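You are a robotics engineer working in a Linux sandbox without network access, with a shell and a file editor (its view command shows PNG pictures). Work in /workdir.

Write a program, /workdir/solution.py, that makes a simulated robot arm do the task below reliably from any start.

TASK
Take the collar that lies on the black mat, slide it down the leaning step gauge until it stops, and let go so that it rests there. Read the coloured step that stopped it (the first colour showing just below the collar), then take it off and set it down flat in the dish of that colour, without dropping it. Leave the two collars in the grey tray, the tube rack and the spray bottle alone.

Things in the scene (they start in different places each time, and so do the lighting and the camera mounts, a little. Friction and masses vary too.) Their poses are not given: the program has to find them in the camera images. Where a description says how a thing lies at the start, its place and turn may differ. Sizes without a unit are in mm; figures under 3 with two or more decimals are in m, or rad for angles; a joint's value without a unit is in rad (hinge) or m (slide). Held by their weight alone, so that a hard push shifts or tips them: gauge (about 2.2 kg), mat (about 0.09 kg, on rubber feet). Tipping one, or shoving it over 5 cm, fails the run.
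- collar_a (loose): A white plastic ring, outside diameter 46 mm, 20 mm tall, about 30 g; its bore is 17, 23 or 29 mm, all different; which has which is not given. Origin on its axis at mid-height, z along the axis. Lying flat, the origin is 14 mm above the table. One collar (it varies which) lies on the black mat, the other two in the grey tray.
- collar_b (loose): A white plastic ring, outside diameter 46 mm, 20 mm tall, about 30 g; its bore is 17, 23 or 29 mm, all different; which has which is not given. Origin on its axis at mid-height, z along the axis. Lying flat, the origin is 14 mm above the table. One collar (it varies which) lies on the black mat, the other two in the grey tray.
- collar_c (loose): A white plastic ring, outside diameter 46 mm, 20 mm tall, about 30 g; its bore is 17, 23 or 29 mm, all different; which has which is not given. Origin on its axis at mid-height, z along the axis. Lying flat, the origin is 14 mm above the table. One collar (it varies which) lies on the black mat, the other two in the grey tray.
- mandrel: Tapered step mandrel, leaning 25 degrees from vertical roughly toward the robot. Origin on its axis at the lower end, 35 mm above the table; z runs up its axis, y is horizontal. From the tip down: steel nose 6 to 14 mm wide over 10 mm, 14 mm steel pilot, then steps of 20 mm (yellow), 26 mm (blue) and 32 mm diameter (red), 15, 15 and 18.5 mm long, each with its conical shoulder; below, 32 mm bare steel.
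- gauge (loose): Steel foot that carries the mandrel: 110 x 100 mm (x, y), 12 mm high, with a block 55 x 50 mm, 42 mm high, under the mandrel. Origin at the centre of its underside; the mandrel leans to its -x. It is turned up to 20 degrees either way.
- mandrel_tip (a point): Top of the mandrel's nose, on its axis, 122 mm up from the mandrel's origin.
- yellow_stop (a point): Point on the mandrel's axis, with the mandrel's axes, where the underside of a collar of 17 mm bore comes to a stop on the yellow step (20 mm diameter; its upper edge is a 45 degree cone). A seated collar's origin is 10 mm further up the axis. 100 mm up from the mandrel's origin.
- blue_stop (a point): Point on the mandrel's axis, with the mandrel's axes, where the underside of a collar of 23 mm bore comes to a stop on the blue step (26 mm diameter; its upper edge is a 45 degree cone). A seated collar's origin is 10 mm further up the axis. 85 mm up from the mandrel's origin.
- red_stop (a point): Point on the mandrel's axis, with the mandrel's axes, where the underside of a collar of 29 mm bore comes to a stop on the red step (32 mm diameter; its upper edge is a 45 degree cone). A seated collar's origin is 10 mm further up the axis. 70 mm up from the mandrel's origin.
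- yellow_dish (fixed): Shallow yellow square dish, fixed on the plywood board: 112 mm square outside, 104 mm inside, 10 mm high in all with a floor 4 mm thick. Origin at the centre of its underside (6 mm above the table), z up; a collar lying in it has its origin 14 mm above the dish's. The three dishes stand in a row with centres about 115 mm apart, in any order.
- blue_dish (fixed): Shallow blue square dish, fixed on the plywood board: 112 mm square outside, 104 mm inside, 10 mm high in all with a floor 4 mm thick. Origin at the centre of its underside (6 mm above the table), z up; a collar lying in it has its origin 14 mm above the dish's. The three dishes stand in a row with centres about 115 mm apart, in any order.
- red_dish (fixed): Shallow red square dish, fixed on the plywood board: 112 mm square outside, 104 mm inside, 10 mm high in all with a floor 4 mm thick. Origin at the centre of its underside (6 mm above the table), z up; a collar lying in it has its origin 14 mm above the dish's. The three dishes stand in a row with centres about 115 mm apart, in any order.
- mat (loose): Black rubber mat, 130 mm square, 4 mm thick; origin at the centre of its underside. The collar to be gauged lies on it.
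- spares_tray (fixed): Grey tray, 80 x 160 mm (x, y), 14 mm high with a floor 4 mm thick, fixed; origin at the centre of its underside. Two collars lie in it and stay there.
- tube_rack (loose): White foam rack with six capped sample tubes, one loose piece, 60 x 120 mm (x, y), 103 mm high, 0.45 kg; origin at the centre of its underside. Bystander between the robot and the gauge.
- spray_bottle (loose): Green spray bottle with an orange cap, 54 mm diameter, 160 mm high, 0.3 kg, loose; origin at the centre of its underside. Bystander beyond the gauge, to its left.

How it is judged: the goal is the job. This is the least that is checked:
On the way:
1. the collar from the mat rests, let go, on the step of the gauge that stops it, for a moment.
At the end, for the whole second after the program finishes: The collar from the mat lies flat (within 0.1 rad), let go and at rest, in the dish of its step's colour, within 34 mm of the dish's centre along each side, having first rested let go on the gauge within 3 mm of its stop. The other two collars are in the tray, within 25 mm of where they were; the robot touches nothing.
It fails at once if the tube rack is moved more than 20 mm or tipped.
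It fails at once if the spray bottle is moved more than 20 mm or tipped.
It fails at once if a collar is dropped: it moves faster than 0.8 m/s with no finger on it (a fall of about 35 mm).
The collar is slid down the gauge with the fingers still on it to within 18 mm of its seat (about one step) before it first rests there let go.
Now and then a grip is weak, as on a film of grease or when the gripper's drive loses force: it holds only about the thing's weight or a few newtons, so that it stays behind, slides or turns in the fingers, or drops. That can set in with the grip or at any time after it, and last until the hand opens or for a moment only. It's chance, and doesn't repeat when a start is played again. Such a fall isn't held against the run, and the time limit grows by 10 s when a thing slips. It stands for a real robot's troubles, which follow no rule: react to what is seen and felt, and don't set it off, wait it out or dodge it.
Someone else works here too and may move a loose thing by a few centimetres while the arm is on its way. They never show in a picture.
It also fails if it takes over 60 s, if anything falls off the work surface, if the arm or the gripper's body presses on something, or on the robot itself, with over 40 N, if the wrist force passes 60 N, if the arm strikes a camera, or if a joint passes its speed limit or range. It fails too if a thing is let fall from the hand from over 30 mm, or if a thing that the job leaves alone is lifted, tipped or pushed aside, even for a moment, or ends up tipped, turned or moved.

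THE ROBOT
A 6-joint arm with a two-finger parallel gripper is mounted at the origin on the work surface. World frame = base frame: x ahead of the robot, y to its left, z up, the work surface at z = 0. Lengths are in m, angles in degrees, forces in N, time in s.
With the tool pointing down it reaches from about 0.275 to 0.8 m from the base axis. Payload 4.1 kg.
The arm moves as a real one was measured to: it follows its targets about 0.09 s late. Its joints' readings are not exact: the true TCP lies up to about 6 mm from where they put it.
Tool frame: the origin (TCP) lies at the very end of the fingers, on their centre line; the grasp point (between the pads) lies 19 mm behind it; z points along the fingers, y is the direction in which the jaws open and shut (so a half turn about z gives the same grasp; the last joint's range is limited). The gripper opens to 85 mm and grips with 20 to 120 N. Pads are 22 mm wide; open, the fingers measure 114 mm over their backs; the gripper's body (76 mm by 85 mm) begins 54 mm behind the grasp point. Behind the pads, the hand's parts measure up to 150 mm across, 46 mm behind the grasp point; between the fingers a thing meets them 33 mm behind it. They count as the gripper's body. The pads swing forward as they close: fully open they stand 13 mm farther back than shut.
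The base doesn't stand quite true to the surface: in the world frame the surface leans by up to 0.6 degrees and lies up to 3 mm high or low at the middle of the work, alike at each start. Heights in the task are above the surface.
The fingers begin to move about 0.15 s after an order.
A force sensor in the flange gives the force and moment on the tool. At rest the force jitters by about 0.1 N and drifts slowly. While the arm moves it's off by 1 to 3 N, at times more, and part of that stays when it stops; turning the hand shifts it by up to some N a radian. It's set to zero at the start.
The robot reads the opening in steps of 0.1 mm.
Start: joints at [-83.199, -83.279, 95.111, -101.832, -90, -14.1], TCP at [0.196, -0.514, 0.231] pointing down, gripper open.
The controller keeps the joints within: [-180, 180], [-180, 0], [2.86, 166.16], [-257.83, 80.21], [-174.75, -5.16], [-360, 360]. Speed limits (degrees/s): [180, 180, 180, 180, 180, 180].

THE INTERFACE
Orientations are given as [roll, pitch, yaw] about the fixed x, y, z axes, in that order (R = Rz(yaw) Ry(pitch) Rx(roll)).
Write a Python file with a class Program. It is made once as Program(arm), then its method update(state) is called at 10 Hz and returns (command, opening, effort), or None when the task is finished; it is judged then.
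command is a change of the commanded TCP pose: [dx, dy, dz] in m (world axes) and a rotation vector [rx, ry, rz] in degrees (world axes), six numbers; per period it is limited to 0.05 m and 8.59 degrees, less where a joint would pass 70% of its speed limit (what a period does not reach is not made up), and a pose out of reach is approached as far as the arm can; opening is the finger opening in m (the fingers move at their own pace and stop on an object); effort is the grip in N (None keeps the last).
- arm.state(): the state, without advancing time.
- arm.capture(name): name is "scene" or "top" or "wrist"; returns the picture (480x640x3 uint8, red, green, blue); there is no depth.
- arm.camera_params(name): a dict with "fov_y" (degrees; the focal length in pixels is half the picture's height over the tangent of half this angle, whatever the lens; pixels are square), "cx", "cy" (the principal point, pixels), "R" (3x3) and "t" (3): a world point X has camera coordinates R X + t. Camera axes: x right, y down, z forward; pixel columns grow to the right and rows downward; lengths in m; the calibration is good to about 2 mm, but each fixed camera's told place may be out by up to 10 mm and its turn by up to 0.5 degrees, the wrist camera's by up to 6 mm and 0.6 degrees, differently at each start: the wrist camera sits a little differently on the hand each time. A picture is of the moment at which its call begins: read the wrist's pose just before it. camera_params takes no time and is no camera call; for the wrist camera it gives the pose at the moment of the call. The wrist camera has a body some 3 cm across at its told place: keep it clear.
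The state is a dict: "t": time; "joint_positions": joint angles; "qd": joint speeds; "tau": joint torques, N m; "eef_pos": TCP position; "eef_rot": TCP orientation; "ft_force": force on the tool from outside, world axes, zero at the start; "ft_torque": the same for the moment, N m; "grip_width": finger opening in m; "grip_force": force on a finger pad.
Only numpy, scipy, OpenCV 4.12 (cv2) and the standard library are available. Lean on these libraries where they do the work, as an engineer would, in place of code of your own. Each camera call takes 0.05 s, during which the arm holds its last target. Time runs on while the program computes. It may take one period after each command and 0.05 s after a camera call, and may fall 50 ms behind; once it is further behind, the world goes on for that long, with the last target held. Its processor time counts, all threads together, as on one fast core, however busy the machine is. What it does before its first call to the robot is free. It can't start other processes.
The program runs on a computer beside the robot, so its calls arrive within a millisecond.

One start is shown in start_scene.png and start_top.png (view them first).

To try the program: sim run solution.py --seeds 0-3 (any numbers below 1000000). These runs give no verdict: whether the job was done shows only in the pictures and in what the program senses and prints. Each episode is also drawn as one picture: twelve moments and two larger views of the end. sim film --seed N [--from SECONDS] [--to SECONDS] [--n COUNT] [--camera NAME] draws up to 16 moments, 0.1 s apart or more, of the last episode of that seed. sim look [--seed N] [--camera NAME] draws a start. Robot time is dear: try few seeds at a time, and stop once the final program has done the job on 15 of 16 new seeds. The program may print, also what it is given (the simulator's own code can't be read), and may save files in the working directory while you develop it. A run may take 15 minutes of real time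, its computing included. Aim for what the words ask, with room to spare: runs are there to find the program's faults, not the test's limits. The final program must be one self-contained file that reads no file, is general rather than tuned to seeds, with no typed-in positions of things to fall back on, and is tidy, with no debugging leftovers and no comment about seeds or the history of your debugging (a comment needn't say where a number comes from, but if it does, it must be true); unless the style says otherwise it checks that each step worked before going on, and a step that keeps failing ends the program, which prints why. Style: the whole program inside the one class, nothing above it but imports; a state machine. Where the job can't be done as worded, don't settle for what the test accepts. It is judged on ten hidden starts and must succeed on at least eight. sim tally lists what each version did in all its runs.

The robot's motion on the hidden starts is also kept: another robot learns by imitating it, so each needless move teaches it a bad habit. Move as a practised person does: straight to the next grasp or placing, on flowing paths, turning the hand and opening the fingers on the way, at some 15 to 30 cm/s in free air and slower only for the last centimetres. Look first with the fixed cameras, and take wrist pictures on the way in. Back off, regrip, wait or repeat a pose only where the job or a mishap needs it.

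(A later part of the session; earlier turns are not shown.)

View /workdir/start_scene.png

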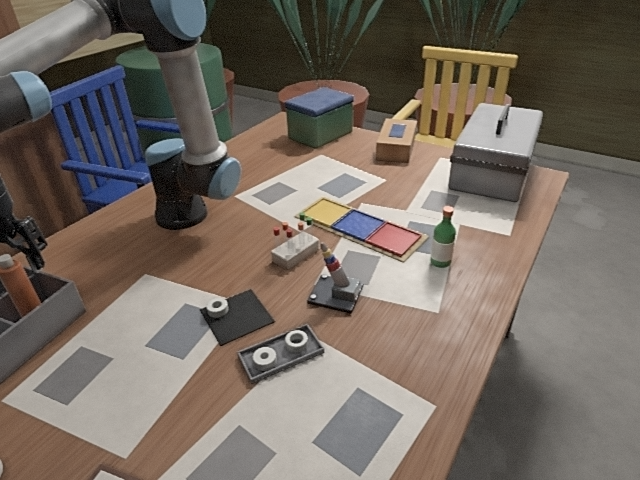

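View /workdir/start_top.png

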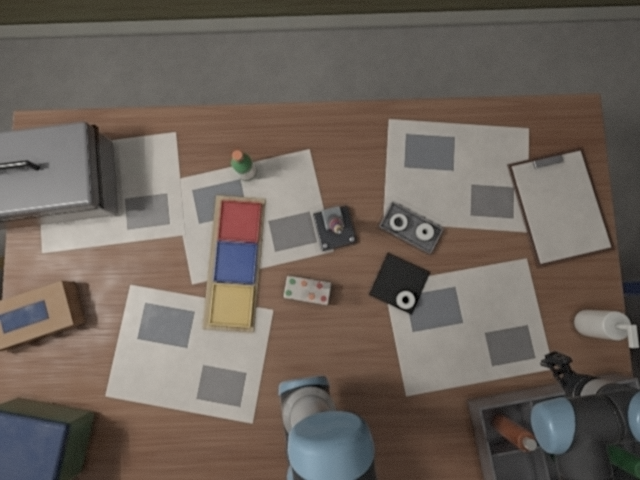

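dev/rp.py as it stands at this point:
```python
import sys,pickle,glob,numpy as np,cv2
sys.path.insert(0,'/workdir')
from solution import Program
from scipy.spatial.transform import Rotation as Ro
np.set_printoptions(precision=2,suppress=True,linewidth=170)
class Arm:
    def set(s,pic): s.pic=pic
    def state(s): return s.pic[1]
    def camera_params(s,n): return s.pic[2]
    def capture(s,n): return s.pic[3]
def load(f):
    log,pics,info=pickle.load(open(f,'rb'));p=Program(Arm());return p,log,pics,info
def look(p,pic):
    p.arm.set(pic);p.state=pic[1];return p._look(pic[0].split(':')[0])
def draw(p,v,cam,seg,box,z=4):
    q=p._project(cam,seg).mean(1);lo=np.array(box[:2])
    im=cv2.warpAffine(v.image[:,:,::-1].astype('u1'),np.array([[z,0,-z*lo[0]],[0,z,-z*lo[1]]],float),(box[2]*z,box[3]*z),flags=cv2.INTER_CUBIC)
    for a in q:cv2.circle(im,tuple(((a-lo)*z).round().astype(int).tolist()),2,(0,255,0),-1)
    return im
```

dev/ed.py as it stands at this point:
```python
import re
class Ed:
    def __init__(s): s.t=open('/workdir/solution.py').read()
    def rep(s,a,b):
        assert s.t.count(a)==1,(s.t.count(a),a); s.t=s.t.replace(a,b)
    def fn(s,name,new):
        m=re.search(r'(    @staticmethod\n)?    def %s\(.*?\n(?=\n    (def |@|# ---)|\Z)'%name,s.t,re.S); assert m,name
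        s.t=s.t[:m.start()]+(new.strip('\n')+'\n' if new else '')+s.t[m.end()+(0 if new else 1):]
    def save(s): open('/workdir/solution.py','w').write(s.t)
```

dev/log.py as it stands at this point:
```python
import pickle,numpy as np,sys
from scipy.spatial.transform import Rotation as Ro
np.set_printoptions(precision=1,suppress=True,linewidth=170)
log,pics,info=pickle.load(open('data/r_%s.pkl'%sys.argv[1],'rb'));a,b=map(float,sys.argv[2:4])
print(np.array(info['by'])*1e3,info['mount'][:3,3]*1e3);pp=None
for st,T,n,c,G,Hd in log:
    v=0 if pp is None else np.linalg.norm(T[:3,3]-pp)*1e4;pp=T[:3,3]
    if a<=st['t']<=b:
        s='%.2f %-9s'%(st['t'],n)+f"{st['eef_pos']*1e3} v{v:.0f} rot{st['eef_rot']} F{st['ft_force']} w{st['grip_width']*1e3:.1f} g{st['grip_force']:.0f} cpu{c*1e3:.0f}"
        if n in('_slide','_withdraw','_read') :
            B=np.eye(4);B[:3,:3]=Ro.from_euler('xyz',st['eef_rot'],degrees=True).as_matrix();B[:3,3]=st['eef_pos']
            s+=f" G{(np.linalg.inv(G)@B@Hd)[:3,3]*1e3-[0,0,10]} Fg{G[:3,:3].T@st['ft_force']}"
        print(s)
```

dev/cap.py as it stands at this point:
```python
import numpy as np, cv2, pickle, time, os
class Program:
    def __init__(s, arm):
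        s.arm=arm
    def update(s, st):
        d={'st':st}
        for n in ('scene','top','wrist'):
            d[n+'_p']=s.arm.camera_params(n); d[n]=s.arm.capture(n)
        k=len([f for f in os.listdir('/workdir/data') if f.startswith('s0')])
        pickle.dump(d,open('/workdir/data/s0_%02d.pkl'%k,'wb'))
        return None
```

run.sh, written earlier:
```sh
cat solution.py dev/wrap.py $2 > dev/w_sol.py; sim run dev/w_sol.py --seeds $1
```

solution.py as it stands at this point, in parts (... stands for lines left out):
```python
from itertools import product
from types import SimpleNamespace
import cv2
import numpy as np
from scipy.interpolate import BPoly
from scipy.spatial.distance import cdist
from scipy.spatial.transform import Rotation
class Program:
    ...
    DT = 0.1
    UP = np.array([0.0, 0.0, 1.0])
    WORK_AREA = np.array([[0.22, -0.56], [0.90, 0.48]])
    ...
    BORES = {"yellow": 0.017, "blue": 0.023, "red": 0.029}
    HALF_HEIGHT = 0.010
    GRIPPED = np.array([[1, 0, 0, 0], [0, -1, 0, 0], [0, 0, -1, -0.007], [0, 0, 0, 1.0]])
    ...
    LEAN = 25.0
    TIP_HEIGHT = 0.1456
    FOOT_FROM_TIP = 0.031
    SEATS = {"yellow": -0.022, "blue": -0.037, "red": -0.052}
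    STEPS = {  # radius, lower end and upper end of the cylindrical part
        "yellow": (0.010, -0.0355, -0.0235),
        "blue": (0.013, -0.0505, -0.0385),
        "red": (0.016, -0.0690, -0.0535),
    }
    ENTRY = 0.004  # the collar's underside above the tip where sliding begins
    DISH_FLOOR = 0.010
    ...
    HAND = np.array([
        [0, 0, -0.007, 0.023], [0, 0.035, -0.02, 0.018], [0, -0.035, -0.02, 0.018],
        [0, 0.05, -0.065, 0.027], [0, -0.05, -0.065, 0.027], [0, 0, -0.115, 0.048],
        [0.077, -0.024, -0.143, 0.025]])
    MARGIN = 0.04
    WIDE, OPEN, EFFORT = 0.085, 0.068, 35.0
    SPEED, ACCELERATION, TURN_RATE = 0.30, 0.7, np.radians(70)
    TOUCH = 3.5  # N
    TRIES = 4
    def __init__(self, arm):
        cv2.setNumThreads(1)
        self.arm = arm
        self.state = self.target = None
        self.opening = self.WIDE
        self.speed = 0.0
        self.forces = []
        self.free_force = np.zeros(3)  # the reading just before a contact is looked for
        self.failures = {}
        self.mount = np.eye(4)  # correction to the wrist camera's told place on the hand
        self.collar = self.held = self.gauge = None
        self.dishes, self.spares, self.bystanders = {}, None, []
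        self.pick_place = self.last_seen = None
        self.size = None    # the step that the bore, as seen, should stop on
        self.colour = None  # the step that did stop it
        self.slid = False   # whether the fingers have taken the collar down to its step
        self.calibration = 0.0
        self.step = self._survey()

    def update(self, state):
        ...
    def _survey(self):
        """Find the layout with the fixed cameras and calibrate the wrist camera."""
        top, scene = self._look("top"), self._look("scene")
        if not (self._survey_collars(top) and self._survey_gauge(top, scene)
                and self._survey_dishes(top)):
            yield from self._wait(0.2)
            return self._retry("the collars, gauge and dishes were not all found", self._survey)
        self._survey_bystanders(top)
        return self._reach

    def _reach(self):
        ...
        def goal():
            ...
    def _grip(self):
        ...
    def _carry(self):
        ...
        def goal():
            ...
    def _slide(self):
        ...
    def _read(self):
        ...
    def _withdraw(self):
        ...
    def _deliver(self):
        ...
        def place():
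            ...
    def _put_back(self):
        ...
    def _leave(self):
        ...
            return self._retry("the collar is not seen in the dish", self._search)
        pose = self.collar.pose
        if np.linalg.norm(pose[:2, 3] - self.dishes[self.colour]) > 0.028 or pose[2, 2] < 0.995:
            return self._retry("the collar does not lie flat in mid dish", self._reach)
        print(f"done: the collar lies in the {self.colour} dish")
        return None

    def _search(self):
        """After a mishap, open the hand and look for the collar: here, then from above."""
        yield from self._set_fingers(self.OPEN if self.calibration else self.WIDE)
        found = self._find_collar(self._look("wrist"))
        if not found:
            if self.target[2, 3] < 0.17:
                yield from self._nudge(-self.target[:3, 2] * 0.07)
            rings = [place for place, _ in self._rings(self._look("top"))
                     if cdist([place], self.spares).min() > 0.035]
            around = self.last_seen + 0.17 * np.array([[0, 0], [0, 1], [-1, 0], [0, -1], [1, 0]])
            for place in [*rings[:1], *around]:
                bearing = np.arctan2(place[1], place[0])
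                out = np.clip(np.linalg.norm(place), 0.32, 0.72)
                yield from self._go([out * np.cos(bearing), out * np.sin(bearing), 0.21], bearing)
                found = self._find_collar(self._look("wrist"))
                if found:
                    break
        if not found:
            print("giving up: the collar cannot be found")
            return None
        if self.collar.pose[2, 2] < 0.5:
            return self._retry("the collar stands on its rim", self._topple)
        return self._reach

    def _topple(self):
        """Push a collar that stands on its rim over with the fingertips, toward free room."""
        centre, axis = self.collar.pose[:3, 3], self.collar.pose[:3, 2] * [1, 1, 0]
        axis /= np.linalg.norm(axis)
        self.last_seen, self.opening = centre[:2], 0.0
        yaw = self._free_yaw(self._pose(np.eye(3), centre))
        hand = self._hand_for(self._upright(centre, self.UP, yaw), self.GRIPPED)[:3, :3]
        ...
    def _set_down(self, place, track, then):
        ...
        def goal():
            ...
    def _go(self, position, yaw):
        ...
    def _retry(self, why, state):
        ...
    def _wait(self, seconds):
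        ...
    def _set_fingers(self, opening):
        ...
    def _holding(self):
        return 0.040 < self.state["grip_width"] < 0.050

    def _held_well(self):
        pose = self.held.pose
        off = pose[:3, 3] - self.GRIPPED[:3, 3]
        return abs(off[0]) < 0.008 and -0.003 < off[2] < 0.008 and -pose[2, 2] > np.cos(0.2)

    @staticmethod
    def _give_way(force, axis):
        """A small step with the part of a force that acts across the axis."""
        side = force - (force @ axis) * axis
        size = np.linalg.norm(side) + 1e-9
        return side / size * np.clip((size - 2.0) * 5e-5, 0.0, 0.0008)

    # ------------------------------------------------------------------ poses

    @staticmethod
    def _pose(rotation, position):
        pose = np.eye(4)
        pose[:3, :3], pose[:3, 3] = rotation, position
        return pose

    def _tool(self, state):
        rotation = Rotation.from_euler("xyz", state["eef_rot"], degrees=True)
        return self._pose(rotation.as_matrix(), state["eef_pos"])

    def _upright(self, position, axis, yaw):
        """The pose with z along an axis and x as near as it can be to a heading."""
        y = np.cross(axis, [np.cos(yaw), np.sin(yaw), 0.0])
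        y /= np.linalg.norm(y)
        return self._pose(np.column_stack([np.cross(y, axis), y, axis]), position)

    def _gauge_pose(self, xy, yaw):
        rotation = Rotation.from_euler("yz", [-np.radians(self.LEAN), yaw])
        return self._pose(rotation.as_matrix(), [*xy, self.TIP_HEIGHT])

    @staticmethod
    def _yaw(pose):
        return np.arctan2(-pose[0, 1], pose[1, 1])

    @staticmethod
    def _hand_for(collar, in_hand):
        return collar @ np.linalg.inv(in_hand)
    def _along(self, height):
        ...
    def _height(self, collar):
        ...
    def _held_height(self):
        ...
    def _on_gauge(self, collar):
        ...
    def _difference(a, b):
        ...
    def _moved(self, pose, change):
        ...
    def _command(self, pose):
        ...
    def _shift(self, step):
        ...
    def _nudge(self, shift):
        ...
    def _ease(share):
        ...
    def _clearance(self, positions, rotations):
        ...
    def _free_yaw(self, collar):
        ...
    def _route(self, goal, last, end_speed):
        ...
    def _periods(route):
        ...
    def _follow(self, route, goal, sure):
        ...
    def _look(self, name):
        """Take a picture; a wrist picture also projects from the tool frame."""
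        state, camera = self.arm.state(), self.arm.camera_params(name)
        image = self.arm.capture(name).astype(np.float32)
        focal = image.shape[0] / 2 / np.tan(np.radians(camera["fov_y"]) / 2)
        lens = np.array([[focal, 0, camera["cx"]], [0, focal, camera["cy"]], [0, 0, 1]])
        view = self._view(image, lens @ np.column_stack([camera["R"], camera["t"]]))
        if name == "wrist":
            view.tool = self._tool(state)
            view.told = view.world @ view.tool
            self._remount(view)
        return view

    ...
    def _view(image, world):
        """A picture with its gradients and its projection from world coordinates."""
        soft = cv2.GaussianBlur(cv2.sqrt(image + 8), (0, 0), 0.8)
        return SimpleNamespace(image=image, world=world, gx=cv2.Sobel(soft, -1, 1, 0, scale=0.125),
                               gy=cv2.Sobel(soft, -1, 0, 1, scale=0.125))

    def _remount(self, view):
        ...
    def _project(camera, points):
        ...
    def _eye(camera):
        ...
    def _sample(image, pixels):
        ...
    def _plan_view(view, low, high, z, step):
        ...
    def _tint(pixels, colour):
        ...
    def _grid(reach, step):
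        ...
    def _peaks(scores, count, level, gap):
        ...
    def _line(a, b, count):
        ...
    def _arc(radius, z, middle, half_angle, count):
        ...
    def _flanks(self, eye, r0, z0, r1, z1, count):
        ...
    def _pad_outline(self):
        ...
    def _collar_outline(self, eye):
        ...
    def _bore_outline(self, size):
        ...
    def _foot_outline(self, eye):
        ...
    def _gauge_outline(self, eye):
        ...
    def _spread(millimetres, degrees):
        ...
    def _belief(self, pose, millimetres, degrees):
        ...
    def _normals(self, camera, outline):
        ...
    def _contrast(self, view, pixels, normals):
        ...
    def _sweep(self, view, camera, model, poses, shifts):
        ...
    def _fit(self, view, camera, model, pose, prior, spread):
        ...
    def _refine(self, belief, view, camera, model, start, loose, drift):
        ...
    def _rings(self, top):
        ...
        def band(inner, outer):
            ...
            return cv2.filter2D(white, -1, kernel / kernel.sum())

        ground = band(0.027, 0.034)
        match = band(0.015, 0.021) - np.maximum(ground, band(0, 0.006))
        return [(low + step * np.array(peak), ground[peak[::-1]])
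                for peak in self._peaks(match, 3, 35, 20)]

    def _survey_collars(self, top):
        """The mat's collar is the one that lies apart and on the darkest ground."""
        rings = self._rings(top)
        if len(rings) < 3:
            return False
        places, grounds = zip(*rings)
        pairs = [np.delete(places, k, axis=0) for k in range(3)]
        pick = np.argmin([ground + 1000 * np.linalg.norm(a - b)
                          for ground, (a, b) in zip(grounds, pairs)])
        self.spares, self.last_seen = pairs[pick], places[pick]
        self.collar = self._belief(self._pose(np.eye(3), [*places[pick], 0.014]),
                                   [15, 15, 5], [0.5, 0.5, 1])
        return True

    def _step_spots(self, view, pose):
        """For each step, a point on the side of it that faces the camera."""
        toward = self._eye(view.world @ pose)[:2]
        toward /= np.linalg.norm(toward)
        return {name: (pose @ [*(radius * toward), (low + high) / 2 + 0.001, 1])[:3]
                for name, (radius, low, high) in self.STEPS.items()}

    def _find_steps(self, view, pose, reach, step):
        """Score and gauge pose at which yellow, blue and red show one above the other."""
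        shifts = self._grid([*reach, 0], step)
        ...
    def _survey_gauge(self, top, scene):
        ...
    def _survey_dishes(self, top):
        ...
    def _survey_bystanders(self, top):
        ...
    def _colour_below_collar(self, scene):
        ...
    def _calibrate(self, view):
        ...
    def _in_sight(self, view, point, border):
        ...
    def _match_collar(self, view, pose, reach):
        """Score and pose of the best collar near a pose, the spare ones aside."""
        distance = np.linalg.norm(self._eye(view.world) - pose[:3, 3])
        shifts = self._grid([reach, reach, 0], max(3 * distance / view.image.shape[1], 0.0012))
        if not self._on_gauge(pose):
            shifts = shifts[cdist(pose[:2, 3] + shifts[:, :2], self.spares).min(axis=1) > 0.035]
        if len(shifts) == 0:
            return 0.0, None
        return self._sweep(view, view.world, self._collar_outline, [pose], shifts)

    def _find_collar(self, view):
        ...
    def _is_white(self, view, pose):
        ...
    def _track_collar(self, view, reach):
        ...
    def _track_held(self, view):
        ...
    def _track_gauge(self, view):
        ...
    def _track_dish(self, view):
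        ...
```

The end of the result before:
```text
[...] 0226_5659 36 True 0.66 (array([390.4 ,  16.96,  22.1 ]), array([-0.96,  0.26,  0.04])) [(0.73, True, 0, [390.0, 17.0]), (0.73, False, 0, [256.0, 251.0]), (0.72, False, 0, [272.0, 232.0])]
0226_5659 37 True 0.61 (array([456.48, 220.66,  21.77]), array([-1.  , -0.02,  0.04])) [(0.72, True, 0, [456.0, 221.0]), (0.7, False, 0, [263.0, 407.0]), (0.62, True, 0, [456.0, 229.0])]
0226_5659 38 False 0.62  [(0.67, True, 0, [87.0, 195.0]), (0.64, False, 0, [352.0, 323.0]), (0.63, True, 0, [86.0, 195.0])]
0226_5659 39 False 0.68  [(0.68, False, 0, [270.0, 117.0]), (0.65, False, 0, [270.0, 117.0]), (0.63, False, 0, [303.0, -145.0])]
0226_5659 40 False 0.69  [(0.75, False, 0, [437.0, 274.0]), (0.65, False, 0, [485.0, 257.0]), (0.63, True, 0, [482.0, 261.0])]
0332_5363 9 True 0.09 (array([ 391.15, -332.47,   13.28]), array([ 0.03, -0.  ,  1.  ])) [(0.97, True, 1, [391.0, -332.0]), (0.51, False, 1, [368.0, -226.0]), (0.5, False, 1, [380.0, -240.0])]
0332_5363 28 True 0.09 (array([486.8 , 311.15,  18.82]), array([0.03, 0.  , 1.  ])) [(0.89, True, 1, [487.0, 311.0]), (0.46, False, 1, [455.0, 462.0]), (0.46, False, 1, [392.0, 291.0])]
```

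```bash
cd /workdir; cat > dev/t12.py <<'E'
from rp import *
p,log,pics,info=load('data/r_0226_5659.pkl');p.size=info['size'];p.mount=info['mount'];p._survey_collars(look(p,pics[0]));p.gauge=p._belief(log[-1][4],[1]*3,[1]*3)
ims=[]
for i in(15,17,19):
    v=look(p,pics[i]);poses=[p._pose(Ro.from_euler('yz',[90,y],degrees=True).as_matrix(),[.6,-.018,.023]) for y in range(80,125,3)]
    sc,T=p._sweep(v,v.world,p._collar_outline,poses,p._grid([.015,.015,0],.001));T,_,sup=p._fit(v,v.world,p._collar_outline,T,T,p._spread([10,10,6],[8]*3))
    print(sc,sup,T[:3,3]*1e3,T[:3,2],p._is_white(v,T));u=p._project(v.world,T[:3,3]).astype(int);seg=p._collar_outline(p._eye(v.world@T))
    uv,n=p._normals(v.world@T,seg);print(p._contrast(v,uv[:,None],n).ravel())
    ims.append(draw(p,v,v.world@T,seg,[u[0]-50,u[1]-50,100,100],6))
cv2.imwrite('dev/w.png',np.hstack(ims))
E
python3 dev/t12.py
```

View /workdir/dev/w.png

```text
0.5268247 0.7 [601.77 -13.84  25.81] [-0.2   0.98  0.05] True
[0.24 0.05 0.54 1.02 0.88 1.37 1.75 2.08 2.23 1.97 2.07 1.75 2.01 1.92 1.31 1.19 0.97 0.43 0.17 0.38 0.66 0.62 0.66 0.84 0.58 0.63 0.64 0.75 0.27 0.4  0.4  0.3  0.2
 0.14 0.14 0.18 0.22 0.02 0.73 0.71 1.11 1.43 0.46 0.64 0.87 0.9  0.9  0.57 0.06 0.92 1.87 1.82 1.57 1.67 1.55 1.73 1.63 1.31 0.62 0.02]
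0.51918 0.75 [602.6  -13.48  25.26] [-0.2   0.98  0.04] True
[0.07 0.19 0.54 0.66 0.96 1.03 1.13 1.92 1.53 1.86 1.93 1.47 1.66 1.25 1.15 0.98 0.41 0.05 0.08 0.08 2.07 1.91 1.82 2.   1.68 1.7  1.28 0.95 0.25 0.15 0.11 0.09 0.05
 0.08 0.05 0.02 0.02 0.21 0.32 0.67 1.17 1.55 0.86 0.23 0.89 1.21 1.45 0.85 0.15 0.31 1.16 1.51 1.8  1.8  2.12 1.86 1.95 1.85 1.72 1.  ]
0.49167916 0.75 [599.37 -11.58  26.98] [-0.21  0.98  0.04] True
[0.03 0.72 1.09 1.47 1.43 1.53 1.58 1.42 1.48 1.18 1.64 1.84 1.81 1.85 1.52 1.42 0.96 0.22 0.6  0.86 0.06 0.15 0.53 0.7  0.65 0.4  0.05 0.33 0.41 0.32 0.25 0.24 0.29
 0.28 0.26 0.28 0.19 0.03 0.79 0.76 0.68 0.71 0.59 0.58 0.5  0.44 0.37 0.22 0.07 0.49 0.52 0.59 1.23 1.49 1.49 1.49 1.24 0.54 0.18 0.1 ]
```

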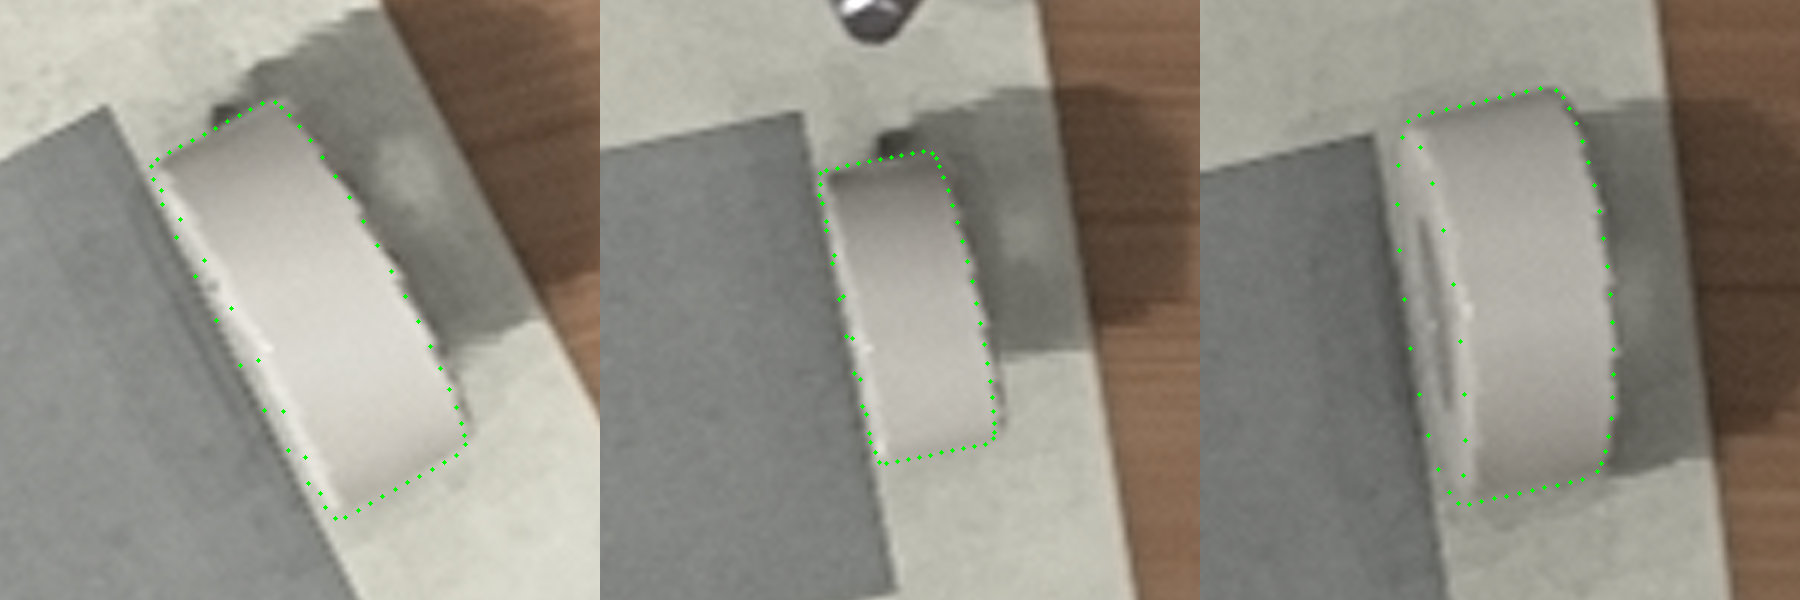

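```bash
cd /workdir; python3 - <<'E'
import sys;sys.path.insert(0,'dev')
from ed import Ed
e=Ed()
e.rep('''        top, scene = self._look("top"), self._look("scene")
''','''        top, scene = self._look("top"), self._look("scene")
        self.first_views = {"top": top, "scene": scene}
''')
e.rep("        self.pick_place = self.last_seen = None\n","        self.first_views = self.pick_place = self.last_seen = None\n")
e.fn('_search','''
    def _search(self):
        """After a mishap, open the hand and look for the collar: here, then from above."""
        yield from self._set_fingers(self.OPEN if self.calibration else self.WIDE)
        around = self.last_seen + 0.17 * np.array([[0, 1], [-1, 0], [0, -1], [1, 0]])
        visited = []
        while True:
            view, changes = self._look("wrist"), self._changes()
            if self._find_collar(view, changes):
                break
            places = [place for place in [self.last_seen, *changes, *around]
                      if all(np.linalg.norm(place - other) > 0.1 for other in visited)]
            if not places or len(visited) == 7:
                print("giving up: the collar cannot be found")
                return None
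            if self.target[2, 3] < 0.17:
                yield from self._nudge(-self.target[:3, 2] * 0.07)
            visited.append(places[0])
            bearing = np.arctan2(places[0][1], places[0][0])
            out = np.clip(np.linalg.norm(places[0]) - 0.02, 0.32, 0.72)
            yield from self._go([out * np.cos(bearing), out * np.sin(bearing), 0.21], bearing)
            yield from self._wait(0.2)
        if self.collar.pose[2, 2] < 0.5:
            return self._retry("the collar stands on its rim", self._topple)
        return self._reach
''')
e.fn('_rings','''
    @staticmethod
    def _band(plan, step, inner, outer):
        """The mean of a plan view over a ring round each point."""
        size = int(outer / step)
        radii = step * np.hypot(*np.mgrid[-size:size + 1, -size:size + 1])
        kernel = ((radii >= inner) & (radii <= outer)).astype(np.float32)
        return cv2.filter2D(plan, -1, kernel / kernel.sum())

    def _changes(self):
        """Places where something collar-sized has appeared since the start, likeliest first."""
        step, (low, high) = 0.004, self.WORK_AREA
        total = 0
        for name, first in self.first_views.items():
            before, now = (cv2.GaussianBlur(self._plan_view(view, low, high, 0.02, step), (3, 3), 0)
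                           for view in (first, self._look(name)))
            now *= np.median((before + 1) / (now + 1))
            change = np.clip(np.abs(now - before).max(axis=2) - 6, 0, 40)
            spots = self._band(change, step, 0, 0.025) - 2 * self._band(change, step, 0.055, 0.08)
            total = total + self._band(np.maximum(spots, 0), step, 0, 0.02)
        return [low + step * np.array(peak) for peak in self._peaks(total, 4, 2.0, 14)]
''')
e.fn('_survey_collars','''
    def _survey_collars(self, top):
        """Of three white rings, the mat's is the one that lies apart and on the darkest ground."""
        step, (low, high) = 0.002, self.WORK_AREA
        white = self._plan_view(top, low, high, 0.024, step).min(axis=2)
        bore, ring, ground = (self._band(white, step, *radii)
                              for radii in ((0, 0.006), (0.015, 0.021), (0.027, 0.034)))
        peaks = self._peaks(ring - np.maximum(ground, bore), 3, 35, 20)
        if len(peaks) < 3:
            return False
        places = low + step * np.array(peaks)
        pairs = [np.delete(places, k, axis=0) for k in range(3)]
        pick = np.argmin([ground[peak[::-1]] + 1000 * np.linalg.norm(a - b)
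                          for peak, (a, b) in zip(peaks, pairs)])
        self.spares, self.last_seen = pairs[pick], places[pick]
        self.collar = self._belief(self._pose(np.eye(3), [*places[pick], 0.014]),
                                   [15, 15, 5], [0.5, 0.5, 1])
        return True
''')
e.fn('_find_collar','''
    def _find_collar(self, view, changes):
        """Look for a lost collar on the gauge, then lying in view, then on its rim.

        On its rim it is easily mistaken, so that is tried only where the table has changed.
        """
        tiles = self.target[:3, 3] * [1, 1, 0] + self._grid([0.29, 0.29, 0], 0.07)
        seated = [self._along(stop) for stop in self.SEATS.values()]
        lying = [self._pose(np.eye(3), tile + 0.013 * self.UP) for tile in tiles]
        turns = Rotation.from_euler("yz", [[90, yaw] for yaw in range(0, 180, 8)], degrees=True)
        standing = [self._pose(turn, [*place, 0.025])
                    for place in changes for turn in turns.as_matrix()]
        for guesses, reach in ((seated, 0.005), (lying, 0.036), (standing, 0.04)):
            matches = [self._match_collar(view, guess, reach) for guess in guesses
                       if self._in_sight(view, guess[:3, 3], -30)]
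            matches = [match for match in matches if match[0] > 0 and self._is_white(view, match[1])]
            best, found = 0.64, None
            for _, pose in sorted(matches, key=lambda match: -match[0])[:8]:
                for _ in range(2):
                    pose, _, support = self._fit(view, view.world, self._collar_outline, pose,
                                                 pose, self._spread([10, 10, 6], [8, 8, 8]))
                if support > best and self._is_white(view, pose):
                    best, found = support, pose
            if found is not None:
                upward = np.diag([1, -1, -1, 1]) if found[2, 2] < 0 else np.eye(4)
                self.collar = self._belief(found @ upward, [4, 4, 4], [5, 5, 5])
                return True
        return False
''')
e.rep("max(3 * distance / view.image.shape[1], 0.0012)","max(distance / 200, 0.0012)")
e.rep('''        view = self._view(image, lens @ np.column_stack([camera["R"], camera["t"]]))
''','''        soft = cv2.GaussianBlur(cv2.sqrt(image + 8), (0, 0), 0.8)
        view = SimpleNamespace(
            image=image, world=lens @ np.column_stack([camera["R"], camera["t"]]),
            gx=cv2.Sobel(soft, -1, 1, 0, scale=0.125), gy=cv2.Sobel(soft, -1, 0, 1, scale=0.125))
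''')
e.fn('_view','')
e.rep("Take a picture; a wrist picture also projects from the tool frame.","A picture with its gradients and its projection from the world (and the hand).")
e.save()
E
cat >> dev/wrap.py <<'E'
    def _changes(s):
        r = super()._changes(); s.note('   changes', np.array(r) * 1e3 if r else r); s.txt[-1] = s.txt[-1].replace('\n', ''); return r
    def _find_collar(s, v, c):
        s.sup = []; r = super()._find_collar(v, c); s.note('   find', r, s.collar.pose[:3, 3] * 1e3, s.collar.pose[:3, 2], [float(x) for x in s.sup[1::2]]); return r
E
sed -i "s/s.plan = \[r.choice.*/k = r.choice(['_carry', '_deliver']); s.plan = [str(k), int(r.integers(9, 17) if k == '_carry' else r.integers(2, 8)), 0]/" dev/h_drop.py
sh dev/run.sh 23-28 dev/h_drop.py | grep -v drawn
```

```text
seed 23: stopped at 58.06 s: the program stopped with an error, or used up its computing time (58.06 s, 6.06 s of it while the program computed)
  peaks (forces smoothed over 0.04 s; joint_speed as a share of its limit): {'wrist_N': 6.71, 'joint_speed': 0.53}; upsets: ['gauge was moved 27 mm at 4.3 s']
  printed:
    Traceback (most recent call last):
      File "/workdir/dev/w_sol.py", line 1109, in _upd
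        r = _u(s, st)
      File "/workdir/dev/w_sol.py", line 1093, in update
        _pk.dump((s.log, s.pics, info), open('/workdir/data/r_%s.pkl' % key, 'wb'))
        ~~~~~~~~^^^^^^^^^^^^^^^^^^^^^^^^^^^^^^^^^^^^^^^^^^^^^^^^^^^^^^^^^^^^^^^^^^^
    OSError: [Errno 27] File too large
    let go ['_carry', 16, 16] 4.65 [594.1 -91.1 186.9]
    let go ['_carry', 16, 17] 4.75 [612.  -67.7 186.8]
    5.2 s: the collar left the fingers
    5.8 s: the collar stands on its rim
    21.2 s: the collar stands on its rim
    41.3 s: the collar is not where it was seen
    51.8 s: the collar stands on its rim
seed 24: ran (22.57 s, 0.32 s of it while the program computed)
  peaks (forces smoothed over 0.04 s; joint_speed as a share of its limit): {'wrist_N': 11.43, 'joint_speed': 0.26}; upsets: ['gauge was moved 35 mm at 4.3 s']
  printed:
    colour below the collar: red; by height: red; by bore: red
    let go ['_deliver', 3, 3] 10.0 [613.2 -57.8 168.9]
    let go ['_deliver', 3, 4] 10.1 [604.3 -37.9 170.8]
    10.6 s: the collar left the fingers
    14.4 s: the collar left the fingers
    done: the collar lies in the red dish
    key 0375_5567 max cpu 0.253 0.00_reach 2.30_grip 2.80_carry 5.35_slide 7.05_read 8.25_grip 8.75_withdraw 9.65_deliver 10.55_search 11.15_reach 13.44_grip 13.94_deliver 14.39_search 14.99_reach 16.72_grip 17.22_deliver 20.62_leave 21.22end
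seed 25: ran (19.35 s)
  peaks (forces smoothed over 0.04 s; joint_speed as a share of its limit): {'wrist_N': 9.28, 'joint_speed': 0.24}
  printed:
    let go ['_carry', 16, 16] 4.65 [ 613.4 -116.9  177.8]
    let go ['_carry', 16, 17] 4.8 [ 625.  -112.   169.8]
    5.2 s: the collar left the fingers
    colour below the collar: red; by height: red; by bore: red
    done: the collar lies in the red dish
    key 0279_5359 max cpu 0.048 0.00_reach 2.30_grip 2.80_carry 5.15_slide 5.25_search 5.85_reach 7.20_grip 7.70_withdraw 8.90_carry 9.75_slide 11.45_read 12.55_grip 13.05_withdraw 13.95_deliver 17.40_leave 18.00end
seed 26: ran (23.13 s, 0.28 s of it while the program computed)
  peaks (forces smoothed over 0.04 s; joint_speed as a share of its limit): {'wrist_N': 13.02, 'joint_speed': 0.4}
  printed:
    let go ['_carry', 9, 9] 4.1 [ 420.7 -155.2  160.5]
    let go ['_carry', 9, 10] 4.2 [ 430.  -131.3  170.9]
    4.7 s: the collar left the fingers
    9.0 s: the grip is too weak
    colour below the collar: red; by height: red; by bore: red
    done: the collar lies in the red dish
    key 0209_5493 max cpu 0.204 0.00_reach 2.55_grip 3.05_carry 4.65_search 5.25_reach 8.34_grip 9.04_search 9.34_reach 9.77_grip 10.27_carry 12.82_slide 14.82_read 16.02_grip 16.52_withdraw 17.42_deliver 21.12_leave 21.72end
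seed 27: ran (21.87 s, 0.62 s of it while the program computed)
  peaks (forces smoothed over 0.04 s; joint_speed as a share of its limit): {'wrist_N': 8.61, 'joint_speed': 0.24}; upsets: ['gauge was moved 32 mm at 4.2 s']
  printed:
    colour below the collar: red; by height: red; by bore: red
    let go ['_deliver', 7, 7] 10.55 [547.8 169.4 154.3]
    let go ['_deliver', 7, 8] 10.65 [531.8 192.9 145.9]
    11.2 s: the collar left the fingers
    done: the collar lies in the red dish
    key 0408_5477 max cpu 0.476 0.00_reach 2.80_grip 3.30_carry 5.65_slide 7.25_read 8.35_grip 8.85_withdraw 9.75_deliver 11.15_search 14.25_reach 16.57_grip 17.07_deliver 19.92_leave 20.52end
seed 28: ran (2.5 s)
  peaks (forces smoothed over 0.04 s; joint_speed as a share of its limit): {'wrist_N': 0.04, 'joint_speed': 0.0}
  printed:
    0.3 s: the collars, gauge and dishes were not all found
    0.6 s: the collars, gauge and dishes were not all found
    0.9 s: the collars, gauge and dishes were not all found
    giving up: the collars, gauge and dishes were not all found
    key 0293_5604 max cpu 0.049 0.00_survey 1.20end
6 run
```

```bash
cd /workdir; wc -l solution.py; rm data/r_0226_5659.pkl; ls -t pics | head -8; cat > dev/t13.py <<'E'
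from rp import *
p,log,pics,info=load('data/r_0293_5604.pkl');t,s=look(p,pics[0]),look(p,pics[1])
print(p._survey_collars(t),p._survey_gauge(t,s),p._survey_dishes(t))
lo,hi=p.WORK_AREA;print(p._find_steps(s,p._gauge_pose((lo+hi)/2,0),(hi-lo)/2,.004))
cv2.imwrite('dev/a.png',cv2.resize(np.hstack([pics[0][3][100:400,140:540],pics[1][3][140:440,130:530]])[:,:,::-1],None,fx=2,fy=2))
E
python3 dev/t13.py; for k in 0375_5567 0209_5493 0408_5477; do grep -A1 -e changes -e find data/r_$k.txt | cut -c1-200; done; python3 dev/log.py 0375_5567 13 14.6;  python3 dev/log.py 0209_5493 8 10.4; sim film --seed 23 --from 5.5 --to 12 --n 12 --camera wrist
```

View /workdir/dev/a.png

```text
1049 solution.py
film_38_28.png
film_38_27.png
film_38_26.png
film_38_25.png
film_38_24.png
film_38_23.png
film_32_23.png
film_32_22.png
True False True
(np.float32(0.018586308), array([[ 0.91, -0.  , -0.42,  0.53],
       [ 0.  ,  1.  , -0.  ,  0.1 ],
       [ 0.42,  0.  ,  0.91,  0.15],
       [ 0.  ,  0.  ,  0.  ,  1.  ]]))
11.15    changes [[ 364. -304.] [ 604.   24.] [ 568. -216.] [ 388.  348.]]
11.15    find True [594.3  32.6   6.4] [-0.  0.  1.] [0.97, 0.32, 0.28, 0.16, 0.16, 0.16, 0.22, 0.13]
11.15 STATE _reach
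--
14.99    changes [[ 364. -308.] [ 656.  120.] [ 516.  148.] [ 640. -352.]]
14.99    find True [590.   41.3   7.7] [ 0. -0.  1.] [0.96, 0.96, 0.29, 0.11, 0.13, 0.13]
14.99 STATE _reach
5.25    changes [[ 568.  -76.] [ 380. -252.] [ 220.  364.] [ 316.  188.]]
5.25    find True [570.5 -65.3   5.2] [-0.  0.  1.] [0.96, 0.22, 0.22, 0.19, 0.25, 0.17, 0.16, 0.17]
5.25 STATE _reach
--
9.34    changes [[ 380. -256.] [ 444.    0.] [ 612.  -76.] [ 528. -216.]]
9.34    find True [568.2 -64.5   8.3] [ 0. -0.  1.] [0.92]
9.34 STATE _reach
11.75    changes [[ 600.  180.] [ 456. -196.] [ 376.  476.] [ 220. -160.]]
11.75    find False [656.   59.2 104.8] [-0.5  0.1  0.9] [0.24, 0.33, 0.21, 0.32, 0.32, 0.23, 0.28, 0.3, 0.12, 0.17, 0.12]
14.25    changes [[ 464. -204.] [ 592.  176.] [ 360.  476.] [ 220. -160.]]
14.25    find True [582.5 197.    5. ] [0. 0. 1.] [0.92, 0.39, 0.28, 0.28, 0.25, 0.32, 0.22, 0.2]
14.25 STATE _reach
[[770. 152. 160.  35.]
 [420.  76. 103.  25.]
 [390.  74. 103.  25.]
 [410. -12. 103.  25.]
 [436.   8. 103.  25.]] [ 4.8 -4.2 -1.3]
13.09 _reach   [591.9  33.1  12.8] v40 rot[179.2   0.4  -1.9] F[-0.  -1.2  0.7] w68.0 g0 cpu29
13.24 _reach   [591.8  33.    8.5] v40 rot[179.3   0.4  -1.9] F[ 0.4 -1.2  1. ] w68.0 g0 cpu0
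13.34 _reach   [591.8  32.9   4.8] v7 rot[179.4   0.4  -1.9] F[ 0.1 -1.9  0.4] w68.0 g0 cpu0
13.44 _grip    [591.6  32.8   1.7] v0 rot[179.5   0.4  -1.9] F[ 0.2 -1.4  0.2] w68.0 g0 cpu0
13.54 _grip    [591.6  32.8   0.9] v0 rot[179.5   0.4  -1.9] F[-0.1 -1.3 -0.1] w68.0 g0 cpu0
13.64 _grip    [591.7  32.8   0.8] v0 rot[179.5   0.4  -1.9] F[-0.1 -1.  -0.1] w62.2 g0 cpu0
13.74 _grip    [591.7  32.8   0.8] v0 rot[179.5   0.4  -1.9] F[ 0.1 -1.4 -0.1] w47.5 g0 cpu0
13.84 _grip    [591.9  32.8   1.1] v0 rot[179.5   0.3  -1.9] F[-0.1 -1.6  2.5] w43.9 g37 cpu0
13.94 _deliver [591.9  32.8   1.1] v62 rot[179.5   0.3  -1.9] F[ 0.1 -1.4  2.8] w43.9 g37 cpu0
14.04 _deliver [591.5  33.1   2.5] v125 rot[179.5   0.4  -1.9] F[ 0.1 -1.9 -0.7] w44.5 g14 cpu0
14.14 _deliver [590.7  35.2   9.2] v202 rot[179.5   0.4  -1.9] F[-0.1 -2.3 -0.5] w44.7 g1 cpu21
14.29 _deliver [587.7  43.1  21.3] v268 rot[179.5   0.5  -1.8] F[ 1.  -0.5 -1.4] w43.1 g0 cpu0
14.39 _search  [581.8  58.3  33.2] v0 rot[179.4   0.6  -1.1] F[ 2.2 -2.   0.9] w27.5 g0 cpu0
14.49 _search  [576.   73.7  42. ] v0 rot[179.4   0.6  -0.1] F[0.1 0.1 0.4] w11.3 g0 cpu0
14.59 _search  [574.9  75.9  43.1] v0 rot[179.4   0.6   0.1] F[ 0.5 -1.9 -0.5] w9.2 g0 cpu0
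[[758. 144. 160.  35.]
 [374.  24. 103.  25.]
 [404.  22. 103.  25.]
 [378. -64. 103.  25.]
 [408. -48. 103.  25.]] [-4.6 -0.9 -4.9]
8.04 _reach   [568.2 -64.7  12.5] v38 rot[179.6   0.2 -61.5] F[ 0.6  0.2 -0.7] w68.0 g0 cpu0
8.14 _reach   [568.3 -64.8   9.2] v39 rot[179.5   0.3 -61.5] F[-0.  -0.1  0. ] w68.0 g0 cpu0
8.24 _reach   [568.3 -64.8   5.3] v9 rot[179.4   0.4 -61.5] F[-0.3  0.2  0.1] w68.0 g0 cpu0
8.34 _grip    [568.2 -64.8   2.2] v0 rot[179.4   0.4 -61.5] F[-0.1  0.1 -0.6] w68.0 g0 cpu0
8.44 _grip    [568.3 -64.9   1.2] v0 rot[179.4   0.5 -61.5] F[-0.3  0.3 -0.4] w68.0 g0 cpu0
8.54 _grip    [568.3 -64.9   1.2] v0 rot[179.4   0.5 -61.5] F[ 0.1  0.2 -0.4] w62.2 g0 cpu0
8.64 _grip    [568.3 -64.8   1.2] v0 rot[179.4   0.4 -61.5] F[-0.   0.1 -0.3] w47.5 g0 cpu0
8.74 _grip    [568.6 -64.9   1.5] v0 rot[179.4   0.4 -61.5] F[-0.5  0.6  4.2] w44.9 g35 cpu0
8.84 _grip    [568.6 -64.9   1.5] v0 rot[179.4   0.4 -61.5] F[-0.4  0.4  0.1] w43.9 g38 cpu0
8.94 _grip    [568.4 -64.9   1.3] v0 rot[179.4   0.4 -61.5] F[0.2 0.6 0.2] w44.6 g6 cpu0
9.04 _search  [568.4 -64.9   1.2] v0 rot[179.4   0.4 -61.5] F[0.1 0.5 0.1] w44.7 g2 cpu0
9.14 _search  [568.4 -64.9   1.2] v0 rot[179.4   0.4 -61.5] F[0.2 0.3 0.1] w44.7 g1 cpu0
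9.24 _search  [568.4 -64.8   1.2] v0 rot[179.4   0.4 -61.5] F[-0.1  0.5  0.1] w50.6 g0 cpu0
9.34 _reach   [568.3 -64.9   1.2] v7 rot[179.4   0.4 -61.5] F[ 0.3  0.5 -0.4] w65.1 g0 cpu151
9.67 _reach   [568.1 -64.6   1.2] v1 rot[179.1   0.9 -61.5] F[-0.   0.5  0.3] w68.0 g0 cpu0
9.77 _grip    [568.1 -64.5   1.4] v0 rot[178.8   1.6 -61.5] F[0.4 0.5 0.5] w68.0 g0 cpu0
9.87 _grip    [568.  -64.5   1.3] v0 rot[178.7   1.8 -61.5] F[-0.   0.4 -0.6] w68.0 g0 cpu0
9.97 _grip    [568.  -64.4   1.3] v0 rot[178.7   1.8 -61.5] F[ 0.   0.4 -0.4] w62.2 g0 cpu0
10.07 _grip    [568.  -64.4   1.3] v0 rot[178.7   1.8 -61.5] F[ 0.1  0.4 -0.3] w47.5 g0 cpu0
10.17 _grip    [568.2 -64.5   1.5] v0 rot[178.7   1.8 -61.5] F[-0.5  0.2  2.5] w43.9 g37 cpu0
10.27 _carry   [568.1 -64.5   1.5] v75 rot[178.7   1.8 -61.5] F[-0.1  0.2  2.6] w43.9 g37 cpu7
10.37 _carry   [567.8 -64.4   3.3] v137 rot[178.6   1.8 -61.5] F[ 0.2 -0.5 -1.9] w43.9 g37 cpu0
picture: /workdir/pics/part_0_23.png
```

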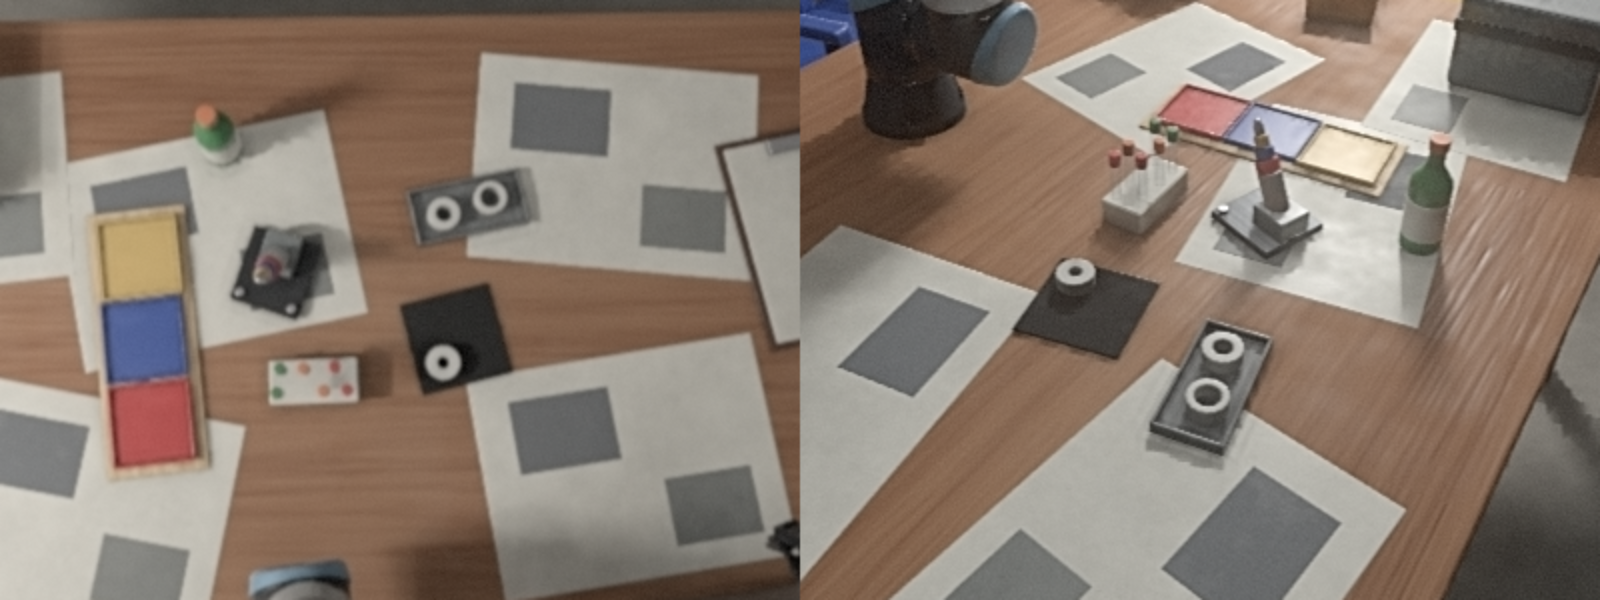

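View /workdir/pics/part_0_23.png

View /workdir/pics/film_38_23.png

```bash
cd /workdir; sed -i "s/k=len.*/k=int(abs(d['top_p']['t'][0])*1e7)/; s/s0_%02d/s1_%07d/" dev/cap.py; sim run dev/cap.py --seeds 100-131 | tail -1
```

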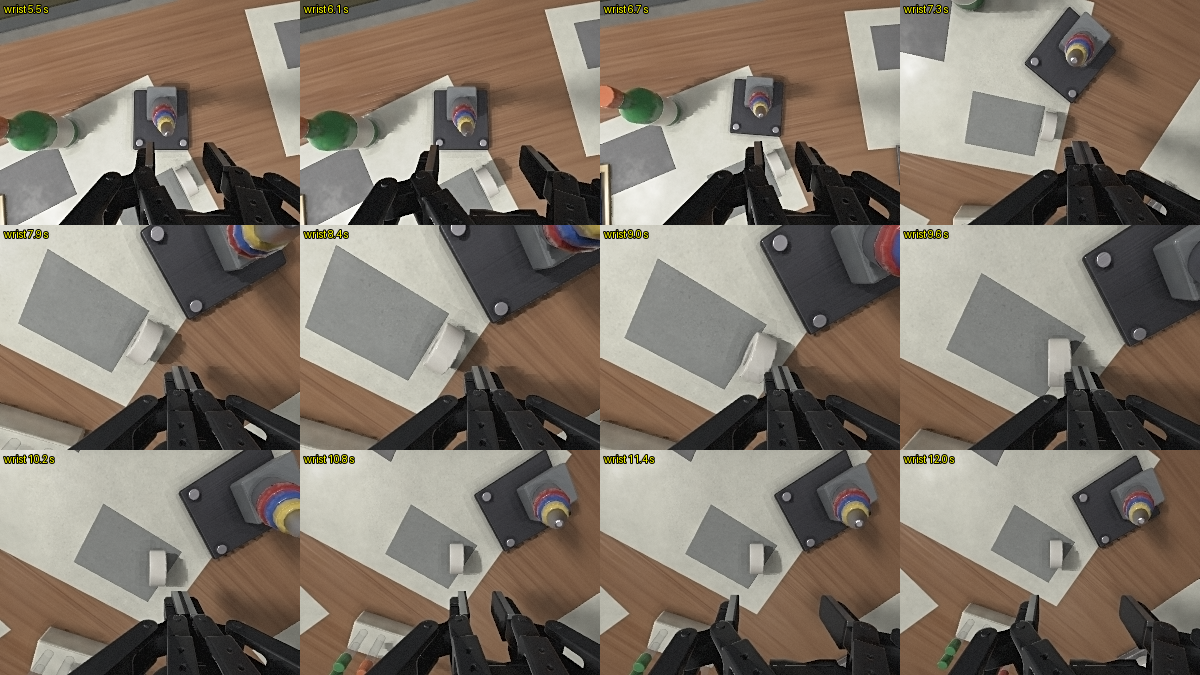

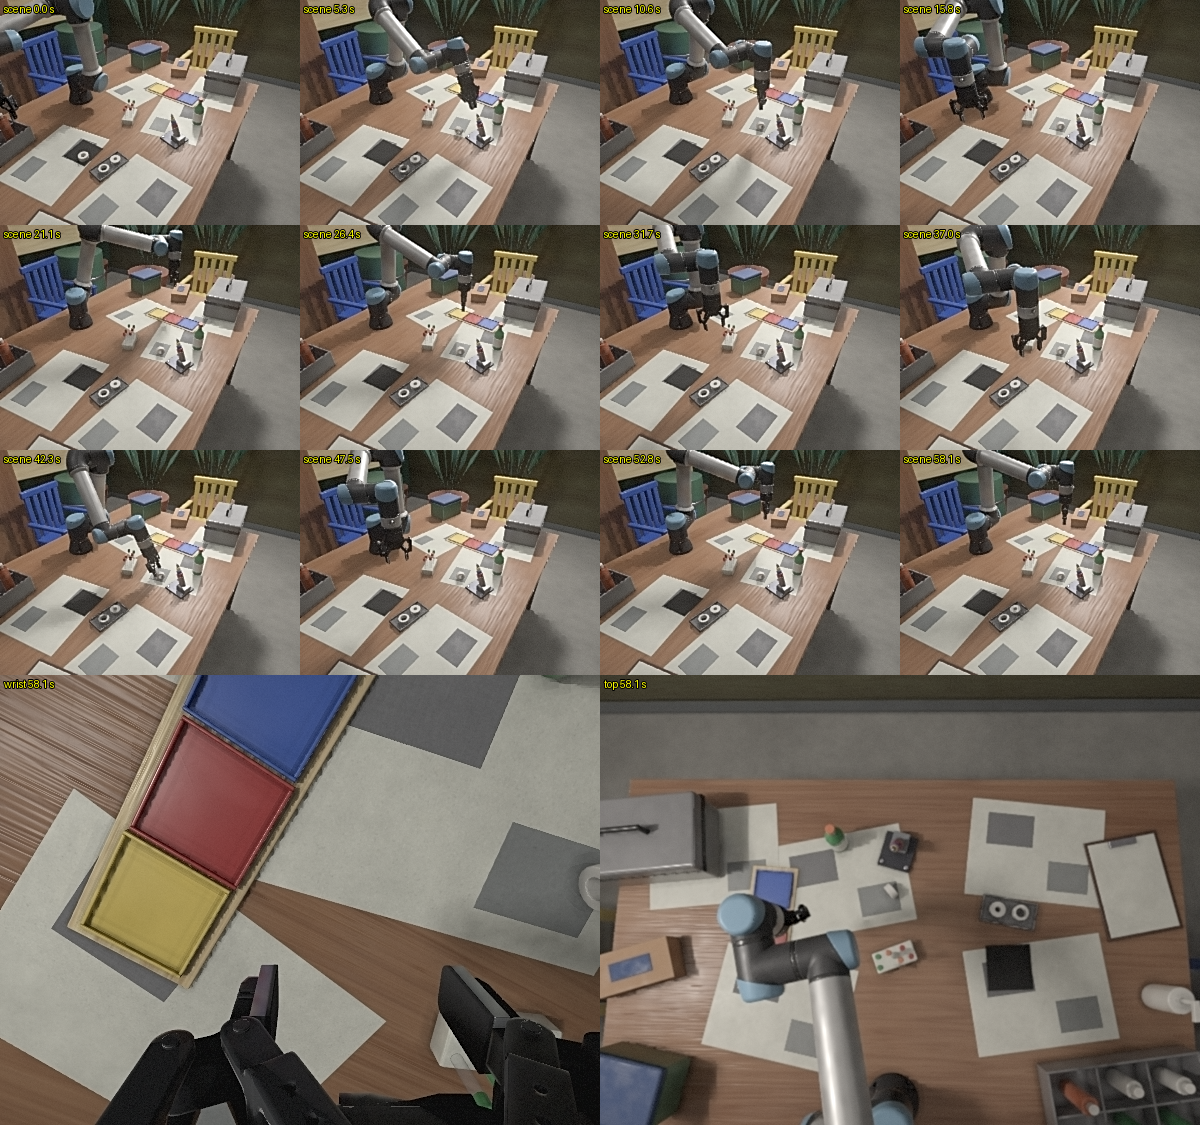

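```text
32 run
```

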